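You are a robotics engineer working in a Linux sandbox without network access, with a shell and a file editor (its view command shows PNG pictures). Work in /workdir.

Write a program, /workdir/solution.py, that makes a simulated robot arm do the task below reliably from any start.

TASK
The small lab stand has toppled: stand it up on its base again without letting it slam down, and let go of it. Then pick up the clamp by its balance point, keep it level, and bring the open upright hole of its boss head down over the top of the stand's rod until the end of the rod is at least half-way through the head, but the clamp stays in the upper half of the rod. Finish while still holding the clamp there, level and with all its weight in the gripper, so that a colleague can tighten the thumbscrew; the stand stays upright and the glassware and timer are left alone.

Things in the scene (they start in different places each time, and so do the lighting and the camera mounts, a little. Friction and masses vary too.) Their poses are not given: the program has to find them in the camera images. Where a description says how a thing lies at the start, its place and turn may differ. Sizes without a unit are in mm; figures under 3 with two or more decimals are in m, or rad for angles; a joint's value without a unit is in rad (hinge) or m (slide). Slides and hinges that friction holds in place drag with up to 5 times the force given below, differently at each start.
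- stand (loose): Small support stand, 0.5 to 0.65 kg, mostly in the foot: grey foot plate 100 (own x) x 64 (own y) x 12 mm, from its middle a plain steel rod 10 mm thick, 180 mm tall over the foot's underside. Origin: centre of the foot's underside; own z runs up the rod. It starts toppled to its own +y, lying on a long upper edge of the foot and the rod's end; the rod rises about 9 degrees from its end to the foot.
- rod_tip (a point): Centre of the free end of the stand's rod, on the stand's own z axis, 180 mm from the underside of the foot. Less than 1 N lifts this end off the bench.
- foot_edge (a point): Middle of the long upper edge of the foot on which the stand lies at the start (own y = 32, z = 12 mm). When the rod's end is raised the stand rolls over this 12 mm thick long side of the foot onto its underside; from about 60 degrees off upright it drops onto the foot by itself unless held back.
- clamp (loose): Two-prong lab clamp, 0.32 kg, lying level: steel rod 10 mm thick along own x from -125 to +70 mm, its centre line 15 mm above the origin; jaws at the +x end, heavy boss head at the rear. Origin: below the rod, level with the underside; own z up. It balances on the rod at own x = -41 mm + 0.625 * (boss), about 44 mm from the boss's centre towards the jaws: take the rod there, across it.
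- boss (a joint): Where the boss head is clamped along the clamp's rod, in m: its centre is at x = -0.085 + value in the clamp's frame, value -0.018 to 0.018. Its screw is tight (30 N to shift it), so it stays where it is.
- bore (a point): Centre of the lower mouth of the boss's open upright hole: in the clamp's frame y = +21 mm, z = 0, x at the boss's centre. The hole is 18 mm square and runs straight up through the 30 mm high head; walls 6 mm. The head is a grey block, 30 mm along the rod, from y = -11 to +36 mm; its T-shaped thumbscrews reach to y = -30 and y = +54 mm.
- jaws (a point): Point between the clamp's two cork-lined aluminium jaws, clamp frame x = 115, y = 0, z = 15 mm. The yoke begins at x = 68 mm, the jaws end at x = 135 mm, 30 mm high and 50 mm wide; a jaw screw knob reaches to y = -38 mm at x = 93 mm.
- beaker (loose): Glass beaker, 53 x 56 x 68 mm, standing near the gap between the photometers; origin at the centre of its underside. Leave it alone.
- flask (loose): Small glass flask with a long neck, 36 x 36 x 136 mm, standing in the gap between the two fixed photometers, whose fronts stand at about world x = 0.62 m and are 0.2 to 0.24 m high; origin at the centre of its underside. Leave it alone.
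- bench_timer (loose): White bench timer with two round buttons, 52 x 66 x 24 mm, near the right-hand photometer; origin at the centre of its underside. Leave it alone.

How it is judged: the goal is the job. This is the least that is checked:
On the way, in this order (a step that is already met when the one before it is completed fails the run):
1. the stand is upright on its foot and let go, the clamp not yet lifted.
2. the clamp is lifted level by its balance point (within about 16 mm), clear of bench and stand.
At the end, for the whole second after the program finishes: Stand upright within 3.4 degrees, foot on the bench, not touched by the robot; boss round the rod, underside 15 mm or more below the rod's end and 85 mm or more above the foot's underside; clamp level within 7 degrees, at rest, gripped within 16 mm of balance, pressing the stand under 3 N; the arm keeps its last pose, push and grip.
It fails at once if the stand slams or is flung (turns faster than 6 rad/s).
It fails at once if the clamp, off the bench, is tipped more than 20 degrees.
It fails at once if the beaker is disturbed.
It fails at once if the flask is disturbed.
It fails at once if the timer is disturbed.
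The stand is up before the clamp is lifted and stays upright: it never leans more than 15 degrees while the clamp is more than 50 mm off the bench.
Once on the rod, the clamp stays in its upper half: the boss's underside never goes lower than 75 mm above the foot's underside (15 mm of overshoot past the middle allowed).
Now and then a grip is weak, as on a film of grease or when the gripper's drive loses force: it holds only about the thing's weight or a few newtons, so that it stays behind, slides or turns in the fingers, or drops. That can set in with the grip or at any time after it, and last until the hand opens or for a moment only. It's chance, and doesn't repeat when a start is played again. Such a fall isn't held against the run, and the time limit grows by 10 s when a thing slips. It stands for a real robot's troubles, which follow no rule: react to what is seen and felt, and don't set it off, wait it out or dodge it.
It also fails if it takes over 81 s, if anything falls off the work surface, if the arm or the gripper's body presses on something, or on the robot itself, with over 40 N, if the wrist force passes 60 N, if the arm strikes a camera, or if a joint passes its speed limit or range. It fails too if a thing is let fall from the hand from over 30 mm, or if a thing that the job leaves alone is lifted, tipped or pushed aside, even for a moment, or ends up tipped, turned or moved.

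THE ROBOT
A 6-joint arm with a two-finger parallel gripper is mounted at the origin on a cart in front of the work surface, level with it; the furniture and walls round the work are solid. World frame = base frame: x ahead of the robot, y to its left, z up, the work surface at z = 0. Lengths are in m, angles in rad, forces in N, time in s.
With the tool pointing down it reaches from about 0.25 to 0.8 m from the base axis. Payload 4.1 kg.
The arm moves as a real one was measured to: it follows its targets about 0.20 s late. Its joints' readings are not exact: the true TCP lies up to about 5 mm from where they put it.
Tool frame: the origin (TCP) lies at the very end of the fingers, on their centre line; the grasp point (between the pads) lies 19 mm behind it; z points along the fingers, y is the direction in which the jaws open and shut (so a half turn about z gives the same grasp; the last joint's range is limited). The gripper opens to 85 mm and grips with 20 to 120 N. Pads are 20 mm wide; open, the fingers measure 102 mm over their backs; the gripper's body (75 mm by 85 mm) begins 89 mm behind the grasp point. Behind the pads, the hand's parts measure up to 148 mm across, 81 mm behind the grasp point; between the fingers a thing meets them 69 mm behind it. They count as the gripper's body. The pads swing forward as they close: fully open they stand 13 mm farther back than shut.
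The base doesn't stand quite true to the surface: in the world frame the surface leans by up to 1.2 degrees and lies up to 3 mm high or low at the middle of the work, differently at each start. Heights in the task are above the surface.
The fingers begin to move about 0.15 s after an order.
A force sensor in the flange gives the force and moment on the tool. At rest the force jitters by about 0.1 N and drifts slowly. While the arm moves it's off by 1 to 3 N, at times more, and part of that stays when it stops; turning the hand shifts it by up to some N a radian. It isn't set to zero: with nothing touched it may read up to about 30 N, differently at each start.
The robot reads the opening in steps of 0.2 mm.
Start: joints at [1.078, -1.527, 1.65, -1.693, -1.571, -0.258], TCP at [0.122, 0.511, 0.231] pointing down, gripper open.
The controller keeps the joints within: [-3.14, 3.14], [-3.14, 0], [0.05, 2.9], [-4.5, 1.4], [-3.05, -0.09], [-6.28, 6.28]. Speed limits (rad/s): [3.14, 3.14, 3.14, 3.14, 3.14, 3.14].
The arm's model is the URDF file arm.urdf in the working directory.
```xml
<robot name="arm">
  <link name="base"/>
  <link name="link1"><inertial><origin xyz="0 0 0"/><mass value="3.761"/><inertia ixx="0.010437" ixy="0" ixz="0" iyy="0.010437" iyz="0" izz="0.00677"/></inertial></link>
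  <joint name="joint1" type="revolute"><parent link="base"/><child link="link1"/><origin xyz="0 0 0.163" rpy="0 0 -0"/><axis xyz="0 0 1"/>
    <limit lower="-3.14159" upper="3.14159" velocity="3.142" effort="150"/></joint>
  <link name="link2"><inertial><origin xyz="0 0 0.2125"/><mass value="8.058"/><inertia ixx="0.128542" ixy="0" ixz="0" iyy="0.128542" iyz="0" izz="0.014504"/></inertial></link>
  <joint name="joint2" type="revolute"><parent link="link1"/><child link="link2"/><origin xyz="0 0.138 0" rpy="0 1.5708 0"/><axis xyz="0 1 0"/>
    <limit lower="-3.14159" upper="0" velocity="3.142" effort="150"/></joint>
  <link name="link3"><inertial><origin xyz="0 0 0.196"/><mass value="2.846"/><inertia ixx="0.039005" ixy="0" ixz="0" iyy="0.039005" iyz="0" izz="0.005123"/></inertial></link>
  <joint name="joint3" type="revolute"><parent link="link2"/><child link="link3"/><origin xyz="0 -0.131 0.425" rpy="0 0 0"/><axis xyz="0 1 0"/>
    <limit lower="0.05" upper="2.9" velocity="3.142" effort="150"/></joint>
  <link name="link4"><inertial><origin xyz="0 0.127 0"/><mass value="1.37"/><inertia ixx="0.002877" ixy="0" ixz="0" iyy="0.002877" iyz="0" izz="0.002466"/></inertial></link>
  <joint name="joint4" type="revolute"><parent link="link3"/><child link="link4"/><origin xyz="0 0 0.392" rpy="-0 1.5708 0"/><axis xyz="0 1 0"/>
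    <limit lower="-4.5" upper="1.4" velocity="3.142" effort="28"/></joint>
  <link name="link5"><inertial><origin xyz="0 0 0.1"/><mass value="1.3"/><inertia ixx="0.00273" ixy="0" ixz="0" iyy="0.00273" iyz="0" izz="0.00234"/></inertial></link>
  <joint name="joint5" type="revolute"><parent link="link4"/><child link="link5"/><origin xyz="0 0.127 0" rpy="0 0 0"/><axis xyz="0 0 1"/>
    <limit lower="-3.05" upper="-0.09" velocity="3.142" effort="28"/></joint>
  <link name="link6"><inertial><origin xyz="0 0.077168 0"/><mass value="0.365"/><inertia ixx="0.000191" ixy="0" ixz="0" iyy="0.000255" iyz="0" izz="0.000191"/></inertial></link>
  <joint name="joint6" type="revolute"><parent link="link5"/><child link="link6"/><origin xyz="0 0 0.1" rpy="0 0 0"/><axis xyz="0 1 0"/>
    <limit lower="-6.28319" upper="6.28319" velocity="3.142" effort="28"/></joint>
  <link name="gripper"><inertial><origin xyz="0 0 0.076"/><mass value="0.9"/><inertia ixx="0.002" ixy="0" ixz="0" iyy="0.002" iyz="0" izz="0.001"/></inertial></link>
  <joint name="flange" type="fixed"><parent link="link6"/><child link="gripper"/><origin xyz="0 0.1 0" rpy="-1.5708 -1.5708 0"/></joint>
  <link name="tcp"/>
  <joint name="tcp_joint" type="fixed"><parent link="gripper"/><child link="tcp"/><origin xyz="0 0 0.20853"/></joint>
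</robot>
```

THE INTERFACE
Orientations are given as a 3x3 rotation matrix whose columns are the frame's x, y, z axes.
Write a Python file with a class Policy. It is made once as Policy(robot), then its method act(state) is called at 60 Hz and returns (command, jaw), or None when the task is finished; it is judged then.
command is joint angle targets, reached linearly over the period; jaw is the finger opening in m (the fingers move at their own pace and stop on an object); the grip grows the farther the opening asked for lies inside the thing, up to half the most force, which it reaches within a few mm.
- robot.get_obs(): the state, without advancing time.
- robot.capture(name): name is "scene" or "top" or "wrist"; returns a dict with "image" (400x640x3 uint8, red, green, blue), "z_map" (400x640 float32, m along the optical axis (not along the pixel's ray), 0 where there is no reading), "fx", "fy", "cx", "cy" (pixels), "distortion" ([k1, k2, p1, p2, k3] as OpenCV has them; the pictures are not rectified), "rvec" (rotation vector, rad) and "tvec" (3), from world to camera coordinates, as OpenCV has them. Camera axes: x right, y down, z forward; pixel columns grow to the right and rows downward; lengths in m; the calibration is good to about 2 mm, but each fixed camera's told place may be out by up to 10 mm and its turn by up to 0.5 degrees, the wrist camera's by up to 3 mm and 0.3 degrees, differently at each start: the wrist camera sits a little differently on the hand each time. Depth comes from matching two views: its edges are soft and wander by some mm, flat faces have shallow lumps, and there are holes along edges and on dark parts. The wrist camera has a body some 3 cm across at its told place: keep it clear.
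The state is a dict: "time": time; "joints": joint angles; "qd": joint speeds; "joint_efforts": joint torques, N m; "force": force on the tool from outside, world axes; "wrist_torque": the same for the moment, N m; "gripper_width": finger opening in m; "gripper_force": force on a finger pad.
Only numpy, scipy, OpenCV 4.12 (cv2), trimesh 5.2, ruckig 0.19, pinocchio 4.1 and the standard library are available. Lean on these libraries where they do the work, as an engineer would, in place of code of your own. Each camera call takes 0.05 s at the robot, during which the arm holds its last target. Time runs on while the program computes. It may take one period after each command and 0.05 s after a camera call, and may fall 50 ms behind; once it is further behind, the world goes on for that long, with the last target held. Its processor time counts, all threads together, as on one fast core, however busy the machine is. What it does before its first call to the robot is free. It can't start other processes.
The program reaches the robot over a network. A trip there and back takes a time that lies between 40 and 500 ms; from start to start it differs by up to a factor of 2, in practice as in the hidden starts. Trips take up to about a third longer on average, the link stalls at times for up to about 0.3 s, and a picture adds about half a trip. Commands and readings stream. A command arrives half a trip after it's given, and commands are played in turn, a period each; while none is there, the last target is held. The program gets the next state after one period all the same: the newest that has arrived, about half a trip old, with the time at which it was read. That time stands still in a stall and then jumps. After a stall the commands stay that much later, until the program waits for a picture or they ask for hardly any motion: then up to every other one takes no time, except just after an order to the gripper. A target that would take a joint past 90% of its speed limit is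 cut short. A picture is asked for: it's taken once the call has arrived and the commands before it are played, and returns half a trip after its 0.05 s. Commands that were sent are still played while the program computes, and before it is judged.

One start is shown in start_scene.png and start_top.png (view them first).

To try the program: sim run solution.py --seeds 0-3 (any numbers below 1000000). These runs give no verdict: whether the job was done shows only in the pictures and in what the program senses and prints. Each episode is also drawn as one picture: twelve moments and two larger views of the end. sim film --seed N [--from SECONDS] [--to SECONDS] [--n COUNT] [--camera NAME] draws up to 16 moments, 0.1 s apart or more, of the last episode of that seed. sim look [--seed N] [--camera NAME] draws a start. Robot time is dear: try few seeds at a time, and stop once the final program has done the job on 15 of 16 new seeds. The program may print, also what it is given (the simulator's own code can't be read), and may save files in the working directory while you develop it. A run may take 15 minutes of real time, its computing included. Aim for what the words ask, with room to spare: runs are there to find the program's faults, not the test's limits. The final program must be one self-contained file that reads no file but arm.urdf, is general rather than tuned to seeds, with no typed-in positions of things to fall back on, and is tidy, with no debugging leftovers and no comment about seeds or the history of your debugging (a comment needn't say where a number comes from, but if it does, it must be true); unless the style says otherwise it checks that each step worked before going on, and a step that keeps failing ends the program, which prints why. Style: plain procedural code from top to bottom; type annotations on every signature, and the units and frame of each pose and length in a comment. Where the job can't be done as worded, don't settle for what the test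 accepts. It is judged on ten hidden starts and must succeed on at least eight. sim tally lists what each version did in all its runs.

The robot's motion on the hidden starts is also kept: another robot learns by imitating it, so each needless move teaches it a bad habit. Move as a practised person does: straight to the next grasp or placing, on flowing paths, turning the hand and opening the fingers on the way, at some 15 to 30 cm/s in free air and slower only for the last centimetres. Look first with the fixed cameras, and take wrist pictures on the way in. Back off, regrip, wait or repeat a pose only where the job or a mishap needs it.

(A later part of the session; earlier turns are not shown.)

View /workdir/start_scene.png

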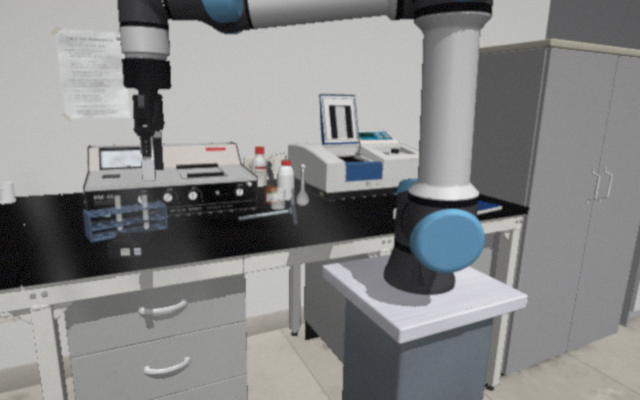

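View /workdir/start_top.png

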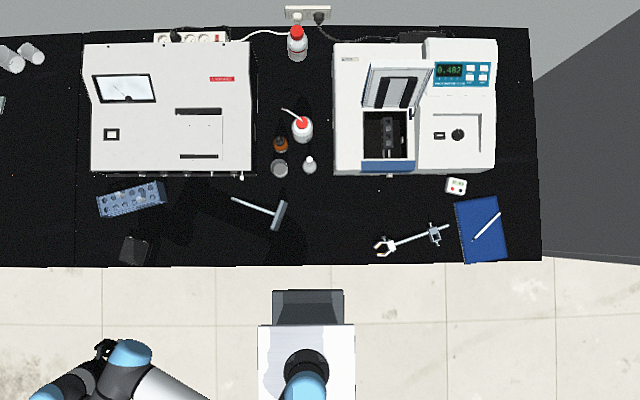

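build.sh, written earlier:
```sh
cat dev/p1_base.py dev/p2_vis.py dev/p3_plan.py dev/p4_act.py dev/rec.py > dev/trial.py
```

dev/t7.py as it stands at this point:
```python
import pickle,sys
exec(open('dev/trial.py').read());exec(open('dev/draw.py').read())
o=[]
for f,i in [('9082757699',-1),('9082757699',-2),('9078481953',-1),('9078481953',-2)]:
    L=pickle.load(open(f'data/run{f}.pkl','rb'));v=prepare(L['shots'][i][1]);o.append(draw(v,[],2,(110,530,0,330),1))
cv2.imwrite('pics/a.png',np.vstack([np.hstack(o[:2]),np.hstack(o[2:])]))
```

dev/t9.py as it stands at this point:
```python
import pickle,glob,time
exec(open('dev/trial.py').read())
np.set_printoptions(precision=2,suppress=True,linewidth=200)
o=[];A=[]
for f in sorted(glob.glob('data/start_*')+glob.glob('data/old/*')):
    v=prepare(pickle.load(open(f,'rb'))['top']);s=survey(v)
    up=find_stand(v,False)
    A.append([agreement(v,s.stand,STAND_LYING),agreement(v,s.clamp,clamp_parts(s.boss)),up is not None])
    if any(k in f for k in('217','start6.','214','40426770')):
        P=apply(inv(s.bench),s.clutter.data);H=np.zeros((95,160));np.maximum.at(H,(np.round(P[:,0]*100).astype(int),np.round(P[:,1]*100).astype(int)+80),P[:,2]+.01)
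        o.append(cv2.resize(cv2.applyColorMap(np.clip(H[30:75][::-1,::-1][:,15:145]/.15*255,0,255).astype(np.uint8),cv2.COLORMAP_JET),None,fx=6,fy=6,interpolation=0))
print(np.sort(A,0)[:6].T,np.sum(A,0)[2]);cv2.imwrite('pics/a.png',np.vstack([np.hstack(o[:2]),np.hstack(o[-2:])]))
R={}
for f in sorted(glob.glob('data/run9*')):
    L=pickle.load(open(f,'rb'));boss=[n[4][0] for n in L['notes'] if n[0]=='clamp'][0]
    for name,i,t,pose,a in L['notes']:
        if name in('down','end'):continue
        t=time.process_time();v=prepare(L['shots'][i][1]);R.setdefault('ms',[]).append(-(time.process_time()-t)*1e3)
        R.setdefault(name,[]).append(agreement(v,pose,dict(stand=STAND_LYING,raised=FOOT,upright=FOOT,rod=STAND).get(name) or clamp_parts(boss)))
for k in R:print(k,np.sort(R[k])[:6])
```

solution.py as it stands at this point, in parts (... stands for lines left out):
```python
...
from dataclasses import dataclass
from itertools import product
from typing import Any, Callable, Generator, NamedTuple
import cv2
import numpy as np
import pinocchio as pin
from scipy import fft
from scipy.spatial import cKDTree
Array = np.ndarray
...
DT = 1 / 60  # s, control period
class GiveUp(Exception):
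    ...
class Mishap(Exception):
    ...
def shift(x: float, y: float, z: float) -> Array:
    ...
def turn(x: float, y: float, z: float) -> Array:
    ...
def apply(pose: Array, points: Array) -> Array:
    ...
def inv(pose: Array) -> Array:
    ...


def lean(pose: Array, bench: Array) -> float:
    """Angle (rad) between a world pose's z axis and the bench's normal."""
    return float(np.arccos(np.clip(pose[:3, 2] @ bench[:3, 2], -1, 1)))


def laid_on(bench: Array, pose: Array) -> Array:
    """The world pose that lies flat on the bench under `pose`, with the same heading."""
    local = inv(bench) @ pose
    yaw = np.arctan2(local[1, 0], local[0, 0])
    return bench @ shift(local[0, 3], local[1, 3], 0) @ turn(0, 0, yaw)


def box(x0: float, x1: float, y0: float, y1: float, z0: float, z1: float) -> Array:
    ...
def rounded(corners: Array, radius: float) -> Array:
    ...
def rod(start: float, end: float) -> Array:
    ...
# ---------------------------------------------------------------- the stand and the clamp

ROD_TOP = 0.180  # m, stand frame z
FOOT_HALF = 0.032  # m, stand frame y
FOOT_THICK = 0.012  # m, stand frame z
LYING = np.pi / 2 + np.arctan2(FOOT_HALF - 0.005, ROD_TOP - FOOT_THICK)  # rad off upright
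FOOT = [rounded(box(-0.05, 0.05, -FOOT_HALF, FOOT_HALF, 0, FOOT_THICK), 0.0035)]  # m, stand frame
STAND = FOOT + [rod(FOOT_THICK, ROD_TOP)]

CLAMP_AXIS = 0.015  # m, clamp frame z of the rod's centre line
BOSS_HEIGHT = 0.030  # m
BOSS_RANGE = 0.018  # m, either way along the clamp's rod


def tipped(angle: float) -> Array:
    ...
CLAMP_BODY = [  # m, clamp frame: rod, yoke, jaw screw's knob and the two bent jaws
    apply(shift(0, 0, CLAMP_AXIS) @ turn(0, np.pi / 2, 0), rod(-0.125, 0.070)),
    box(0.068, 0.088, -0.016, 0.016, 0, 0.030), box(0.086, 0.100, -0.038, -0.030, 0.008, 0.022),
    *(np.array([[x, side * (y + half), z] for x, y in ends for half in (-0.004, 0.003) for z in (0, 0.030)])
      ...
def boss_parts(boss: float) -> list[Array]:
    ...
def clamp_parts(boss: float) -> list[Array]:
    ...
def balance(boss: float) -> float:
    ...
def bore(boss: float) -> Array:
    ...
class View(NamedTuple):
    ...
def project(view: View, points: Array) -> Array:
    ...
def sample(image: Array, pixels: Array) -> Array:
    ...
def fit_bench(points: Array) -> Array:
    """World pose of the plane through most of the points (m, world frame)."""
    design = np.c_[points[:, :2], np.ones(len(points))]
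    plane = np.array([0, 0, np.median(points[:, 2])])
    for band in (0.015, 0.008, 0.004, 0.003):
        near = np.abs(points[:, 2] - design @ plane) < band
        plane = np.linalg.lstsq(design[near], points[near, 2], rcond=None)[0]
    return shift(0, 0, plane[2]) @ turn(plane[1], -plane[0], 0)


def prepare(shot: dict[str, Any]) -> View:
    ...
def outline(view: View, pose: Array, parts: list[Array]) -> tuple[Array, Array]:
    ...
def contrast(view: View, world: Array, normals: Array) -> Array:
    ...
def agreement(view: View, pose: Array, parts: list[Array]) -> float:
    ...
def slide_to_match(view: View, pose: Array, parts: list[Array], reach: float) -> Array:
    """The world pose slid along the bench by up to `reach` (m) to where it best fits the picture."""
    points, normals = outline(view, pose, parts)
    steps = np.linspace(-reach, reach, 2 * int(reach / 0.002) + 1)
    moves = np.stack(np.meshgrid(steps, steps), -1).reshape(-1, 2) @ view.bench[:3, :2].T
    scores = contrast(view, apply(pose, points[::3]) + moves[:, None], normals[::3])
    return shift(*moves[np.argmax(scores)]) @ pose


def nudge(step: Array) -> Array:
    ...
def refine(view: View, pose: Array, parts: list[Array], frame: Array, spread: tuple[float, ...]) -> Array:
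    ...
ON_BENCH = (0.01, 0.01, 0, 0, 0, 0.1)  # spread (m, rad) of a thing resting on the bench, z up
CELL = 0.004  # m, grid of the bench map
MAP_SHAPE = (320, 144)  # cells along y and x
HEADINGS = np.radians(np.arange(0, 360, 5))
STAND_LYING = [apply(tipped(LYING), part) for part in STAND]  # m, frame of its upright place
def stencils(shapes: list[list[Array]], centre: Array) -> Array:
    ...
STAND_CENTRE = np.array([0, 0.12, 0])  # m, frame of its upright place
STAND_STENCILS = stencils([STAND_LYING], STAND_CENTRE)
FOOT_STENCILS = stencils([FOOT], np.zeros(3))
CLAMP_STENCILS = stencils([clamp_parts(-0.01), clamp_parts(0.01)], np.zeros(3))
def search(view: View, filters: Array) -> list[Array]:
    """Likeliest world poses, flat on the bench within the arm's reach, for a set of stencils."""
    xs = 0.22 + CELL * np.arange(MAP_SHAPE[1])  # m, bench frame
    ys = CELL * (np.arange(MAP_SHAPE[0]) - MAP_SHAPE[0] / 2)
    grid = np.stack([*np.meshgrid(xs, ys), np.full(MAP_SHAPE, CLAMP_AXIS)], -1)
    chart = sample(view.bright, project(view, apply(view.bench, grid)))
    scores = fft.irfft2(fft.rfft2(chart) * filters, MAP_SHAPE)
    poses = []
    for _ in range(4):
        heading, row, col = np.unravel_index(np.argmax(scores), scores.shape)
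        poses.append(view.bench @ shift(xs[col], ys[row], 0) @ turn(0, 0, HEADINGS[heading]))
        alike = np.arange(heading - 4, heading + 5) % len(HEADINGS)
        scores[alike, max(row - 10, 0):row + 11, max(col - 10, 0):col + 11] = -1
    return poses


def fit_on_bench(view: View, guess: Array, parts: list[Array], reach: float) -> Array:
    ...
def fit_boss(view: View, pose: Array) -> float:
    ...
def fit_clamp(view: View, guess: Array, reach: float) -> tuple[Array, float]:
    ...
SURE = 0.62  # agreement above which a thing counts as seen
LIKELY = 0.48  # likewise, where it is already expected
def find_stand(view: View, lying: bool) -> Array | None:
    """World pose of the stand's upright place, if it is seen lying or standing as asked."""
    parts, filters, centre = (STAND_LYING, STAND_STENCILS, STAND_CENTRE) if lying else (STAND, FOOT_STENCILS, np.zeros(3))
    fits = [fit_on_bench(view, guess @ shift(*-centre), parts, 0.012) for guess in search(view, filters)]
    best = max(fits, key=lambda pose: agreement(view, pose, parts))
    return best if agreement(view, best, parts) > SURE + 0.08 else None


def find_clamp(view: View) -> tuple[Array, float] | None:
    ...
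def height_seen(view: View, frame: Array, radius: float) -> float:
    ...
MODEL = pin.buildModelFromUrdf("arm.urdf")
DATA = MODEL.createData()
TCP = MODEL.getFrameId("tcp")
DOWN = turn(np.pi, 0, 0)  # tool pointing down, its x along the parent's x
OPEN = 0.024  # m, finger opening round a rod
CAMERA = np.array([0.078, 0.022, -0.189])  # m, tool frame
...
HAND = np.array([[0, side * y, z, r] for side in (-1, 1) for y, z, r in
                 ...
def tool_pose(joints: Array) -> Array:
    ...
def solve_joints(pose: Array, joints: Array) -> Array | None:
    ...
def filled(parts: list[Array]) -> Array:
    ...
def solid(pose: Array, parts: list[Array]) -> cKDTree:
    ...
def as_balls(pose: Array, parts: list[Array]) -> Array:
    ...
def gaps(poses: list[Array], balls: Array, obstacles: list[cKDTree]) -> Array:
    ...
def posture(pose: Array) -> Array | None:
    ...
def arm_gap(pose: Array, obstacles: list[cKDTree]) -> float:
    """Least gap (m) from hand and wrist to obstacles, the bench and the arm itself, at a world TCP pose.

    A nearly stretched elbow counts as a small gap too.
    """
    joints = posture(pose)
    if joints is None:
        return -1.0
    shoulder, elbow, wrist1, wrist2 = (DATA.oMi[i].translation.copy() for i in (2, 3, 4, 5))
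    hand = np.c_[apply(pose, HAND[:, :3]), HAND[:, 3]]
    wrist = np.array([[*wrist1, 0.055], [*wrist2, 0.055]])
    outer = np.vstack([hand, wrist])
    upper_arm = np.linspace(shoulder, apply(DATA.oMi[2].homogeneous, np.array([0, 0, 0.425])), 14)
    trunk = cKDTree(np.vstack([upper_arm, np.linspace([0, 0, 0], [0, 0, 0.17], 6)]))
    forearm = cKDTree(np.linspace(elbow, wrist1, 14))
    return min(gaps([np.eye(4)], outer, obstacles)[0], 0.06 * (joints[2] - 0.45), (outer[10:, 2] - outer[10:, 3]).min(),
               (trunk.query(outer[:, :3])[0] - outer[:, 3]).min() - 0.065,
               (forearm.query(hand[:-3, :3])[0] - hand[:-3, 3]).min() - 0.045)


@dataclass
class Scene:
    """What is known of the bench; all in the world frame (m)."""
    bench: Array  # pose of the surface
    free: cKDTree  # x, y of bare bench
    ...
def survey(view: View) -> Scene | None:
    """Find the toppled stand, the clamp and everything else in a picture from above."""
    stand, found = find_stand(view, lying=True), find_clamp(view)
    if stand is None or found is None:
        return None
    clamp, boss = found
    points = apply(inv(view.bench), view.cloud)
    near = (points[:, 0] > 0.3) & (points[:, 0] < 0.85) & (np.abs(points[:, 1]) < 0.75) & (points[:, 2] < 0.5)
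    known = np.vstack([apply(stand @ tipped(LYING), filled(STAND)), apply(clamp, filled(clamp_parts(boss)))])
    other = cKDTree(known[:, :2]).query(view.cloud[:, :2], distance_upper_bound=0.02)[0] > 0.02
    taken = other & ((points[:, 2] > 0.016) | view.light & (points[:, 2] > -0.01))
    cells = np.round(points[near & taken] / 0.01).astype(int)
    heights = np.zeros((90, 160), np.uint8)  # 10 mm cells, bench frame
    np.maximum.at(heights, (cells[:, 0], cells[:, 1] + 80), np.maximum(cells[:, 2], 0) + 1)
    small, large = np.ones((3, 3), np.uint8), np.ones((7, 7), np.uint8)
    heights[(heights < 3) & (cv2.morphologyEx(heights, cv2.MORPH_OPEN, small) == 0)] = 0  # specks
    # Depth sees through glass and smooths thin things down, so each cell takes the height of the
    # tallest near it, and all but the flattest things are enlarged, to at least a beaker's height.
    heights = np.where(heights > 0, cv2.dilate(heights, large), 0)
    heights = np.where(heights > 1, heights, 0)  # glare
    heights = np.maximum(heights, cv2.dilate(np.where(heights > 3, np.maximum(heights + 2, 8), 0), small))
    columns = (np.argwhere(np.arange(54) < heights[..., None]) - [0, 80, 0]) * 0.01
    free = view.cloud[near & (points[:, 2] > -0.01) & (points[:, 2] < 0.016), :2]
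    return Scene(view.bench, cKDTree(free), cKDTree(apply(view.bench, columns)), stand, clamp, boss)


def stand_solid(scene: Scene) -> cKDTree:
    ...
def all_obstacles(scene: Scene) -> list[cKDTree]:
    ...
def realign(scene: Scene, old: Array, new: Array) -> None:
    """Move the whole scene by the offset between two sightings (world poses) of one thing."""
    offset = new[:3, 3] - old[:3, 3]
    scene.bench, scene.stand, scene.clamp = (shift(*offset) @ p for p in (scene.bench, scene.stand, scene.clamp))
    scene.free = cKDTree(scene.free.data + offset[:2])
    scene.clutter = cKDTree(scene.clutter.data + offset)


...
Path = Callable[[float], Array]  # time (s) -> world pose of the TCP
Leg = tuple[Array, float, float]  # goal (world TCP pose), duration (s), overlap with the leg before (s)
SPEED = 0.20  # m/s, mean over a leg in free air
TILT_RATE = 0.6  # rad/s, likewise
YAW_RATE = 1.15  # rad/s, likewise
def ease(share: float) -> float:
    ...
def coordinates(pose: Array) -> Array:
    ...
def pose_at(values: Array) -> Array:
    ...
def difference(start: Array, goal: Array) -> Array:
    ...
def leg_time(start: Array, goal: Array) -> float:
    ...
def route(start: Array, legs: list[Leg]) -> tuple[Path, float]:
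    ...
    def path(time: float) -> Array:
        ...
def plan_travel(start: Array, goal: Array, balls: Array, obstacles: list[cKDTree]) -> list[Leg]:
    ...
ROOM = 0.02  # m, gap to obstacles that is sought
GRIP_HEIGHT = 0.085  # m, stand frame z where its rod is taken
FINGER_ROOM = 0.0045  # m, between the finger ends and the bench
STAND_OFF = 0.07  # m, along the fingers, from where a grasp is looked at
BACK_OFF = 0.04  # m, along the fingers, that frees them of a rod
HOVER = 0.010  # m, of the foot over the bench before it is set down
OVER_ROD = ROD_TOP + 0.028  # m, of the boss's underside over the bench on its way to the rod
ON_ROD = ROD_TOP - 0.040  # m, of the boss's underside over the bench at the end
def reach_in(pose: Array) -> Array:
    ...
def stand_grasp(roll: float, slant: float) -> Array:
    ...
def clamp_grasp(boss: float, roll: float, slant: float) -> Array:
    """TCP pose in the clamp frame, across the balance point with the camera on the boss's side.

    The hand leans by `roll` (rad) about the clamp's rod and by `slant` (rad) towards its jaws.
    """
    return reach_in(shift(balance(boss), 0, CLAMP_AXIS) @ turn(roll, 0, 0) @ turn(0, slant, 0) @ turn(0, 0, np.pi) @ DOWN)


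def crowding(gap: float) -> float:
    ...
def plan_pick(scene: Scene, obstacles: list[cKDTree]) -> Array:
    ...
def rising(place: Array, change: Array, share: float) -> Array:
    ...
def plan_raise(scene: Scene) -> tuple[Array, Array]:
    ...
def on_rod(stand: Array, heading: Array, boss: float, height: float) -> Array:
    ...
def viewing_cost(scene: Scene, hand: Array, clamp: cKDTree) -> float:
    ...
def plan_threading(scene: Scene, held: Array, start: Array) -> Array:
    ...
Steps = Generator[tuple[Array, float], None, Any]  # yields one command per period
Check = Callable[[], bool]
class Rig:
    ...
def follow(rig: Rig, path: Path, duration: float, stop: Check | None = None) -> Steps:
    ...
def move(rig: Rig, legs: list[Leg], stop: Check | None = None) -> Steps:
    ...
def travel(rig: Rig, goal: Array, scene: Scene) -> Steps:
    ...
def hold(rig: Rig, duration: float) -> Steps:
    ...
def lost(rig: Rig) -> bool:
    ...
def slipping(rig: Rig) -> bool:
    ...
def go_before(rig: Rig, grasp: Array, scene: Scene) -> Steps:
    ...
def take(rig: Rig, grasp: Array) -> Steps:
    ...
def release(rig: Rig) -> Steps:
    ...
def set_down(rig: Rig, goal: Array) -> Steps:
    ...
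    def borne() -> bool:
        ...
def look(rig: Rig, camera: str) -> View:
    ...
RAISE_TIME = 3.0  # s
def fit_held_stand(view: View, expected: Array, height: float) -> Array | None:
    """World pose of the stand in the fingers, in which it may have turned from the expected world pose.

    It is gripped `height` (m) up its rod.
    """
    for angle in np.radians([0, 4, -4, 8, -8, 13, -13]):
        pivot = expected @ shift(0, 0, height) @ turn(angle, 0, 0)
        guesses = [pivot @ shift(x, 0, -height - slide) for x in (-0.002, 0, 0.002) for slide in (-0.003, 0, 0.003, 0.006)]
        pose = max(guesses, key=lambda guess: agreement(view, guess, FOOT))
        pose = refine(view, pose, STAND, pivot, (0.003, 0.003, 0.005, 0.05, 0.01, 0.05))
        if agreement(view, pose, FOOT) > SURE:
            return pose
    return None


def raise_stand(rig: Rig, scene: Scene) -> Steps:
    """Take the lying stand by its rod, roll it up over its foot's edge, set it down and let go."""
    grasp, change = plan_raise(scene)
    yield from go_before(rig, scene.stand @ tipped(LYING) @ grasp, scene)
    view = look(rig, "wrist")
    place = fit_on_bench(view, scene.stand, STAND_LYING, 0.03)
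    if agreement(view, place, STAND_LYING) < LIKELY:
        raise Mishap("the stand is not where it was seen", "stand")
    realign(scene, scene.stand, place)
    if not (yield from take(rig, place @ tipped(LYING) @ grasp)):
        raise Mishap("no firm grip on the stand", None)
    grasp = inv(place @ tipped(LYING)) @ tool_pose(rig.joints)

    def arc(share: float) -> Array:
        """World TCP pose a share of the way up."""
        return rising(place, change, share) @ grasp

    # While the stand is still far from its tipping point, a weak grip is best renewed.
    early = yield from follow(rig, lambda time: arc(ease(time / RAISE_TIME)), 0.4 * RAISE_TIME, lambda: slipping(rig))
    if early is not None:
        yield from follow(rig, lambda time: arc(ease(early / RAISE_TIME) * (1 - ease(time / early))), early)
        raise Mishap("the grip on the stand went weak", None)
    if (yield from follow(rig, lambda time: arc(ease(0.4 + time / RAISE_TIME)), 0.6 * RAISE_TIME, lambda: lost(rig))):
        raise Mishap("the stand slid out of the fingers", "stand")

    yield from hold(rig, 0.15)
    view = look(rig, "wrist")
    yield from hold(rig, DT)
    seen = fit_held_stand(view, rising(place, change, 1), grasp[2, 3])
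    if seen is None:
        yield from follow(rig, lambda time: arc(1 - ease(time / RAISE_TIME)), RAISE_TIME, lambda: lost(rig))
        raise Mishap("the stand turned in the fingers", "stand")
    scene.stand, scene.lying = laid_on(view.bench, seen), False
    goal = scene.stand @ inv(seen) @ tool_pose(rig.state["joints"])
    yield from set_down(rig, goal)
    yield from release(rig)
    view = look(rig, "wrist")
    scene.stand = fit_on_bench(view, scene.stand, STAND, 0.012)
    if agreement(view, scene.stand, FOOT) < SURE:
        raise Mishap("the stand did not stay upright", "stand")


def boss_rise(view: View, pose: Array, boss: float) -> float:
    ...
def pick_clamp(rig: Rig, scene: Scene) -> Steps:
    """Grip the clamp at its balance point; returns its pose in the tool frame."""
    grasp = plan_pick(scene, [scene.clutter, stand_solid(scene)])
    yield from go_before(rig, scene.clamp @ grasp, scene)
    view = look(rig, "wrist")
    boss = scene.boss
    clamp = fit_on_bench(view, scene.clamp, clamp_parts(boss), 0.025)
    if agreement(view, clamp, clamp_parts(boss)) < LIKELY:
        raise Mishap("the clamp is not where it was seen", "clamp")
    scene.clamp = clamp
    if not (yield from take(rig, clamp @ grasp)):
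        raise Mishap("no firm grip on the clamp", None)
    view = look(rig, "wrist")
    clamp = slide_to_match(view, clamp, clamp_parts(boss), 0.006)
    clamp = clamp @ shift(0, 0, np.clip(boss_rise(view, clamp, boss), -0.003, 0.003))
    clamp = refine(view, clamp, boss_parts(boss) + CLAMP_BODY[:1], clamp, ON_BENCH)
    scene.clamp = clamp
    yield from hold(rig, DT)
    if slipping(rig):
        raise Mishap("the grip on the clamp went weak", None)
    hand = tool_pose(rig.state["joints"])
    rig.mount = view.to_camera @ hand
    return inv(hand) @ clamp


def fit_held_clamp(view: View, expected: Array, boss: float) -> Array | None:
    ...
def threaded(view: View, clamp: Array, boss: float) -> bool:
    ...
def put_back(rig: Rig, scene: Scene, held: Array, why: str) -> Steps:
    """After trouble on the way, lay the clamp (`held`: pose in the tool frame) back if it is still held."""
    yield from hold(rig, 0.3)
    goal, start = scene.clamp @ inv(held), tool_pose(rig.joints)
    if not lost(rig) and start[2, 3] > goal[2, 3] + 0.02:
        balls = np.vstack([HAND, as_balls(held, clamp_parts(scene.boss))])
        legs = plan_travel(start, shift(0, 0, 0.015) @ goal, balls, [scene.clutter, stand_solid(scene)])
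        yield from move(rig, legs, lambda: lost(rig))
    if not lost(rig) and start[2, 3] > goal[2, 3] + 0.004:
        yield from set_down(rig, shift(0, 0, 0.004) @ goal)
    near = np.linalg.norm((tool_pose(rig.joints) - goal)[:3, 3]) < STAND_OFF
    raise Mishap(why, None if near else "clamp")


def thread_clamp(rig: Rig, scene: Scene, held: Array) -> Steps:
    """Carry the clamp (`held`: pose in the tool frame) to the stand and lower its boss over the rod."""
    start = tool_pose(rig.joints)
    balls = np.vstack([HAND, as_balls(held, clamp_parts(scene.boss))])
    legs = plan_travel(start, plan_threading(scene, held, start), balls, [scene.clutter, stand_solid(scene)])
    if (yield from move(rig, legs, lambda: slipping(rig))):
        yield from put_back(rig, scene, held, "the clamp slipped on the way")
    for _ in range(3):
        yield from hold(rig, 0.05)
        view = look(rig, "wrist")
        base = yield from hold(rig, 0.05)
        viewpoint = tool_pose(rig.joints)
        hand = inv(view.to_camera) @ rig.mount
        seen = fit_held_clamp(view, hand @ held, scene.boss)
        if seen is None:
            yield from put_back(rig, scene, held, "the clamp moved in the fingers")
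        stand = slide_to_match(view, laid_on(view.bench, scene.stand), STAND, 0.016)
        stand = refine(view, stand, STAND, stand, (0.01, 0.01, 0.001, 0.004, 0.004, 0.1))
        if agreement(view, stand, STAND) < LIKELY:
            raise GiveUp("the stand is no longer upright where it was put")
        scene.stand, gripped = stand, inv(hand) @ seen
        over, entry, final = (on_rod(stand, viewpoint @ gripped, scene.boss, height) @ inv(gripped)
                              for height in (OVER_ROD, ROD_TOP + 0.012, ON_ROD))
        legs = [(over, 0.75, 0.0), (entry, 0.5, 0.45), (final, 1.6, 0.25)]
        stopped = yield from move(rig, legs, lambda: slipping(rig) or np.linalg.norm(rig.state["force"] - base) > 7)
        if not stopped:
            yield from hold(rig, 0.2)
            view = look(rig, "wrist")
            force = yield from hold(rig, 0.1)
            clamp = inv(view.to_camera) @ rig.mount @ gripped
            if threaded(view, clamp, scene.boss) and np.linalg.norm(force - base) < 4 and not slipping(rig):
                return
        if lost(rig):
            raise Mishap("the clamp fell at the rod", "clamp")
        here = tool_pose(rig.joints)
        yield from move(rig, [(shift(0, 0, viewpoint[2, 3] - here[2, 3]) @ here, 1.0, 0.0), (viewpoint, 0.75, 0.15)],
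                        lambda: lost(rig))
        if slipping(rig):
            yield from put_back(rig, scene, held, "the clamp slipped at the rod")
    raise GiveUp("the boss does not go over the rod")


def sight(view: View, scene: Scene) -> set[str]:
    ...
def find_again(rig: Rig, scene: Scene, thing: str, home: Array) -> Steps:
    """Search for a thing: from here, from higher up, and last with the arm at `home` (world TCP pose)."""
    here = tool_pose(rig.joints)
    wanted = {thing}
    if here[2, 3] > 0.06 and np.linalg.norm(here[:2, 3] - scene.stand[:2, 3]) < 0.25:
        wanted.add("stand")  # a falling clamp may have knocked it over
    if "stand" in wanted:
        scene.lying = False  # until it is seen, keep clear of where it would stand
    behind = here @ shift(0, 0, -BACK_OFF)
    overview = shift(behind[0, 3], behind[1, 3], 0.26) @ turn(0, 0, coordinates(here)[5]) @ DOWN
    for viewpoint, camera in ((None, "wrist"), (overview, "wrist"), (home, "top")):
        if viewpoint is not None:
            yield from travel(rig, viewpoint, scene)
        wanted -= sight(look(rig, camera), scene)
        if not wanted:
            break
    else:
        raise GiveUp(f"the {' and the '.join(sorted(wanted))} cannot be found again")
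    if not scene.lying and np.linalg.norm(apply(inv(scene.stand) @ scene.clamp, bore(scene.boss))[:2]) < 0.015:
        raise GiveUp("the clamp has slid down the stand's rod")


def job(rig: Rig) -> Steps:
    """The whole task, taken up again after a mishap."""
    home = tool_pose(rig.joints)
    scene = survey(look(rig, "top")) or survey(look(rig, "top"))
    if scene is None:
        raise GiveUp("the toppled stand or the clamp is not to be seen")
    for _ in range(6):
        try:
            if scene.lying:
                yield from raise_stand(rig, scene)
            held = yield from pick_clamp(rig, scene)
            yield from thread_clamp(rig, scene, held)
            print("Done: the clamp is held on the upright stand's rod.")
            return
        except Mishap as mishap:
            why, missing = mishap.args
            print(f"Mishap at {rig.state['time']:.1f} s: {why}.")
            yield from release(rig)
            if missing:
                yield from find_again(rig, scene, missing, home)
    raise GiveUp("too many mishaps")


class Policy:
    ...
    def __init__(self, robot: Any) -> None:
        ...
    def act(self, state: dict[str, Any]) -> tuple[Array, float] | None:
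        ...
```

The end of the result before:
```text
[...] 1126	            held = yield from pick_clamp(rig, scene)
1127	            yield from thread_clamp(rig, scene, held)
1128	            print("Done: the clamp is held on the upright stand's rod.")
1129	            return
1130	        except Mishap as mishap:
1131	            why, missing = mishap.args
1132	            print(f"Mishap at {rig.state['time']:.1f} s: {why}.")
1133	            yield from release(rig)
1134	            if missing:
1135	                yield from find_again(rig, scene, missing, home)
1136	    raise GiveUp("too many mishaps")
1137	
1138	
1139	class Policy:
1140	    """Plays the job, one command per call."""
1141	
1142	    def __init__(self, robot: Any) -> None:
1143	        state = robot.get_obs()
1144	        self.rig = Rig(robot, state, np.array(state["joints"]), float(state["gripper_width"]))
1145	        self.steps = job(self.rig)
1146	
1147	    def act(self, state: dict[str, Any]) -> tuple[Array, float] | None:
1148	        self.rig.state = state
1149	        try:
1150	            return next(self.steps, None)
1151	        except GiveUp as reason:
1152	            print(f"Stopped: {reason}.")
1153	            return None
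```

```bash
cd /workdir; cat > dev/t11.py <<'E'
import pickle,glob,time
exec(open('dev/trial.py').read())
np.set_printoptions(precision=2,suppress=True,linewidth=200)
for f in sorted(glob.glob('data/run9*'))[:9]:
    L=pickle.load(open(f,'rb'));N={n[0]:n for n in L['notes']}
    for name in ('stand','upright','clamp','rod'):
        v=prepare(L['shots'][N[name][1]][1]);out=[]
        for lying,parts,truth in((True,STAND_LYING,N['stand'][3]),(False,STAND,N['upright'][3])):
            p=find_stand(v,lying)
            out.append('      -     ' if p is None else f"{agreement(v,p,parts):.2f} d={np.linalg.norm((p-truth)[:2,3])*1e3:4.0f} ")
        c=find_clamp(v);out.append('-' if c is None else f"{agreement(v,c[0],clamp_parts(c[1])):.2f} d={np.linalg.norm((c[0]-N['clamp'][3])[:2,3])*1e3:4.0f}")
        print(f[8:14],f'{name:8}',*out,sep=' | ')
E
python dev/t11.py
```

```text
906482 | stand    |       -      |       -      | -
906482 | upright  |       -      | 0.86 d=   0  | -
906482 | clamp    |       -      |       -      | 0.82 d=   6
906482 | rod      |       -      | 0.99 d=   1  | -
907848 | stand    | 0.82 d=   0  |       -      | -
907848 | upright  |       -      |       -      | -
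907848 | clamp    |       -      |       -      | 0.77 d=   8
907848 | rod      |       -      | 0.99 d=   3  | -
908191 | stand    | 0.81 d=   0  |       -      | -
908191 | upright  |       -      |       -      | -
908191 | clamp    |       -      |       -      | 0.79 d=   0
908191 | rod      |       -      | 0.97 d=   1  | -
908275 | stand    | 0.82 d=   0  |       -      | -
908275 | upright  |       -      | 0.79 d=   0  | -
908275 | clamp    |       -      |       -      | 0.75 d=   0
908275 | rod      |       -      | 0.93 d=   2  | -
922752 | stand    | 0.82 d=   0  |       -      | -
922752 | upright  |       -      |       -      | -
922752 | clamp    |       -      |       -      | -
922752 | rod      |       -      | 0.93 d=   2  | -
931875 | stand    | 0.82 d=   0  |       -      | -
931875 | upright  |       -      | 0.78 d=   0  | -
931875 | clamp    |       -      |       -      | -
931875 | rod      |       -      | 0.91 d=   2  | -
939717 | stand    | 0.75 d=   0  |       -      | -
939717 | upright  |       -      | 0.80 d=   0  | -
939717 | clamp    |       -      |       -      | 0.75 d=   0
939717 | rod      |       -      | 0.98 d=   3  | -
947119 | stand    | 0.98 d=   0  |       -      | -
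947119 | upright  |       -      | 0.93 d=   0  | -
947119 | clamp    |       -      |       -      | -
947119 | rod      |       -      | 0.99 d=   1  | -
970789 | stand    | 0.84 d=   0  |       -      | -
970789 | upright  |       -      |       -      | -
970789 | clamp    |       -      |       -      | 0.80 d=   5
970789 | rod      |       -      | 0.91 d=   2  | -
```

```bash
cd /workdir; python - <<'E'
exec(open('dev/ed.py').read())
s=open('dev/p1_base.py').read();i=s.index('def lean');j=s.index('def laid_on');ln=s[i:j]
open('dev/p1_base.py','w').write(s[:i]+s[j:]);open('dev/rec.py','a').write('\n\n'+ln)
sub('dev/p1_base.py',[("STAND = FOOT + [rod(FOOT_THICK, ROD_TOP)]","STAND = FOOT + [rod(FOOT_THICK, ROD_TOP)]  # m, stand frame")])
sub('dev/p2_vis.py',[("    parts, filters, centre = (STAND_LYING, STAND_STENCILS, STAND_CENTRE) if lying else (STAND, FOOT_STENCILS, np.zeros(3))\n",
"""    if lying:
        parts, filters, centre = STAND_LYING, STAND_STENCILS, STAND_CENTRE
    else:
        parts, filters, centre = STAND, FOOT_STENCILS, np.zeros(3)
"""),("    return best if agreement(view, best, parts) > SURE + 0.08 else None","    return best if agreement(view, best, parts) > SURE + 0.08 else None  # the clamp looks a little like it"),
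("0.004, 0.003):\n","0.004, 0.003):  # m\n")])
sub('dev/p3_plan.py',[("    bench: Array  # pose of the surface\n",""),("Scene(view.bench, ","Scene("),
("    scene.bench, scene.stand, scene.clamp = (shift(*offset) @ p for p in (scene.bench, scene.stand, scene.clamp))","    scene.stand, scene.clamp = shift(*offset) @ scene.stand, shift(*offset) @ scene.clamp"),
("    return reach_in(shift(balance(boss), 0, CLAMP_AXIS) @ turn(roll, 0, 0) @ turn(0, slant, 0) @ turn(0, 0, np.pi) @ DOWN)",
"    leaning = turn(roll, 0, 0) @ turn(0, slant, 0) @ turn(0, 0, np.pi) @ DOWN\n    return reach_in(shift(balance(boss), 0, CLAMP_AXIS) @ leaning)"),
('''    return min(gaps([np.eye(4)], outer, obstacles)[0], 0.06 * (joints[2] - 0.45), (outer[10:, 2] - outer[10:, 3]).min(),
               (trunk.query(outer[:, :3])[0] - outer[:, 3]).min() - 0.065,
               (forearm.query(hand[:-3, :3])[0] - hand[:-3, 3]).min() - 0.045)''',
'''    return min(gaps([np.eye(4)], outer, obstacles)[0],
               (outer[10:, 2] - outer[10:, 3]).min(),  # all but the fingers, over the bench
               (trunk.query(outer[:, :3])[0] - outer[:, 3]).min() - 0.065,
               (forearm.query(hand[:-3, :3])[0] - hand[:-3, 3]).min() - 0.045,  # all but the wrist
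               0.06 * (joints[2] - 0.45))'''),
("    hand = np.c_[apply(pose, HAND[:, :3]), HAND[:, 3]]\n","    hand = np.c_[apply(pose, HAND[:, :3]), HAND[:, 3]]  # balls: m, world frame\n"),
("    points = apply(inv(view.bench), view.cloud)\n","    points = apply(inv(view.bench), view.cloud)  # m, bench frame\n"),
])
sub('dev/p4_act.py',[("scene.bench","view.bench"),
("        guesses = [pivot @ shift(x, 0, -height - slide) for x in (-0.002, 0, 0.002) for slide in (-0.003, 0, 0.003, 0.006)]",
"        guesses = [pivot @ shift(x, 0, -height - slide)  # m, stand frame\n                   for x, slide in product((-0.002, 0, 0.002), (-0.003, 0, 0.003, 0.006))]"),
('''    """After trouble on the way, lay the clamp (`held`: pose in the tool frame) back if it is still held."""''','''    """Lay the clamp (`held`: pose in the tool frame) back if it is still held, then raise the mishap."""'''),
("        viewpoint = tool_pose(rig.joints)\n        hand = inv(view.to_camera) @ rig.mount\n","        viewpoint = tool_pose(rig.joints)  # world TCP pose, as ordered\n        hand = inv(view.to_camera) @ rig.mount  # likewise, when the picture was taken\n"),
("        scene.stand, gripped = stand, inv(hand) @ seen\n","        scene.stand, gripped = stand, inv(hand) @ seen  # gripped: the clamp's pose in the tool frame\n"),
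("    grasp = inv(place @ tipped(LYING)) @ tool_pose(rig.joints)\n","    grasp = inv(place @ tipped(LYING)) @ tool_pose(rig.joints)  # TCP pose in the stand frame, as taken\n"),
('''    goal = scene.stand @ inv(seen) @ tool_pose(rig.state["joints"])\n''','''    goal = scene.stand @ inv(seen) @ tool_pose(rig.state["joints"])  # world TCP pose with the foot flat on the bench\n'''),
("    place = fit_on_bench(view, scene.stand, STAND_LYING, 0.03)\n","    place = fit_on_bench(view, scene.stand, STAND_LYING, 0.03)  # world pose of its upright place\n"),
("    clamp = fit_on_bench(view, scene.clamp, clamp_parts(boss), 0.025)\n","    clamp = fit_on_bench(view, scene.clamp, clamp_parts(boss), 0.025)  # world pose\n"),
("    home = tool_pose(rig.joints)\n","    home = tool_pose(rig.joints)  # world TCP pose, out of the top camera's view of the bench\n"),
("    goal, start = scene.clamp @ inv(held), tool_pose(rig.joints)\n","    goal, start = scene.clamp @ inv(held), tool_pose(rig.joints)  # world TCP poses\n"),
("    here = tool_pose(rig.joints)\n    wanted","    here = tool_pose(rig.joints)  # world TCP pose\n    wanted"),
])
E
sh dev/build.sh; awk 'length>120{print FILENAME":"FNR}' solution.py; grep -n "note\|seed\|lean(" solution.py; sim run solution.py --seeds 1000-1015
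```

```text
seed 1000: ran (22.67 s, 0.15 s of it while the program computed)
  peaks (forces smoothed over 0.04 s; joint_speed as a share of its limit): {'wrist_N': 12.85, 'joint_speed': 0.36}
  printed:
    Done: the clamp is held on the upright stand's rod.
seed 1001: ran (22.46 s, 0.33 s of it while the program computed)
  peaks (forces smoothed over 0.04 s; joint_speed as a share of its limit): {'wrist_N': 7.78, 'joint_speed': 0.35}
  printed:
    Done: the clamp is held on the upright stand's rod.
seed 1002: ran (23.52 s, 0.37 s of it while the program computed)
  peaks (forces smoothed over 0.04 s; joint_speed as a share of its limit): {'wrist_N': 8.62, 'joint_speed': 0.33}
  printed:
    Done: the clamp is held on the upright stand's rod.
seed 1003: ran (21.56 s, 0.3 s of it while the program computed)
  peaks (forces smoothed over 0.04 s; joint_speed as a share of its limit): {'wrist_N': 6.56, 'joint_speed': 0.35}
  printed:
    Done: the clamp is held on the upright stand's rod.
seed 1004: ran (21.58 s, 0.21 s of it while the program computed)
  peaks (forces smoothed over 0.04 s; joint_speed as a share of its limit): {'wrist_N': 15.81, 'joint_speed': 0.5}
  printed:
    Done: the clamp is held on the upright stand's rod.
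seed 1005: ran (21.9 s, 0.39 s of it while the program computed)
  peaks (forces smoothed over 0.04 s; joint_speed as a share of its limit): {'wrist_N': 11.67, 'joint_speed': 0.9}
  printed:
    Done: the clamp is held on the upright stand's rod.
seed 1006: ran (21.4 s, 0.12 s of it while the program computed)
  peaks (forces smoothed over 0.04 s; joint_speed as a share of its limit): {'wrist_N': 7.33, 'joint_speed': 0.36}
  printed:
    Done: the clamp is held on the upright stand's rod.
seed 1007: ran (21.67 s, 0.4 s of it while the program computed)
  peaks (forces smoothed over 0.04 s; joint_speed as a share of its limit): {'wrist_N': 10.58, 'joint_speed': 0.38}
  printed:
    Done: the clamp is held on the upright stand's rod.
seed 1008: ran (24.74 s, 0.55 s of it while the program computed)
  peaks (forces smoothed over 0.04 s; joint_speed as a share of its limit): {'wrist_N': 10.18, 'joint_speed': 0.44}
  printed:
    Mishap at 16.3 s: the grip on the clamp went weak.
    Done: the clamp is held on the upright stand's rod.
seed 1009: ran (20.87 s, 0.31 s of it while the program computed)
  peaks (forces smoothed over 0.04 s; joint_speed as a share of its limit): {'wrist_N': 10.19, 'joint_speed': 0.41}
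  printed:
    Done: the clamp is held on the upright stand's rod.
seed 1010: ran (21.96 s, 0.19 s of it while the program computed)
  peaks (forces smoothed over 0.04 s; joint_speed as a share of its limit): {'wrist_N': 11.8, 'joint_speed': 0.38}
  printed:
    Done: the clamp is held on the upright stand's rod.
seed 1011: ran (22.35 s, 0.52 s of it while the program computed)
  peaks (forces smoothed over 0.04 s; joint_speed as a share of its limit): {'wrist_N': 11.77, 'joint_speed': 0.35}
  printed:
    Done: the clamp is held on the upright stand's rod.
seed 1012: ran (20.76 s, 0.27 s of it while the program computed)
  peaks (forces smoothed over 0.04 s; joint_speed as a share of its limit): {'wrist_N': 10.69, 'joint_speed': 0.41}
  printed:
    Done: the clamp is held on the upright stand's rod.
seed 1013: ran (20.75 s, 0.13 s of it while the program computed)
  peaks (forces smoothed over 0.04 s; joint_speed as a share of its limit): {'wrist_N': 8.67, 'joint_speed': 0.38}
  printed:
    Done: the clamp is held on the upright stand's rod.
seed 1014: ran (21.52 s, 0.76 s of it while the program computed)
  peaks (forces smoothed over 0.04 s; joint_speed as a share of its limit): {'wrist_N': 10.36, 'joint_speed': 0.7}
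  printed:
    Done: the clamp is held on the upright stand's rod.
seed 1015: ran (25.02 s, 0.39 s of it while the program computed)
  peaks (forces smoothed over 0.04 s; joint_speed as a share of its limit): {'wrist_N': 10.95, 'joint_speed': 0.34}
  printed:
    Done: the clamp is held on the upright stand's rod.
seed 1000 drawn, picture: /workdir/pics/film_111_1000.png
seed 1001 drawn, picture: /workdir/pics/film_111_1001.png
seed 1002 drawn, picture: /workdir/pics/film_111_1002.png
seed 1003 drawn, picture: /workdir/pics/film_111_1003.png
seed 1004 drawn, picture: /workdir/pics/film_111_1004.png
seed 1005 drawn, picture: /workdir/pics/film_111_1005.png
seed 1006 drawn, picture: /workdir/pics/film_111_1006.png
seed 1007 drawn, picture: /workdir/pics/film_111_1007.png
seed 1008 drawn, picture: /workdir/pics/film_111_1008.png
seed 1009 drawn, picture: /workdir/pics/film_111_1009.png
seed 1010 drawn, picture: /workdir/pics/film_111_1010.png
seed 1011 drawn, picture: /workdir/pics/film_111_1011.png
seed 1012 drawn, picture: /workdir/pics/film_111_1012.png
seed 1013 drawn, picture: /workdir/pics/film_111_1013.png
seed 1014 drawn, picture: /workdir/pics/film_111_1014.png
seed 1015 drawn, picture: /workdir/pics/film_111_1015.png
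16 run
```

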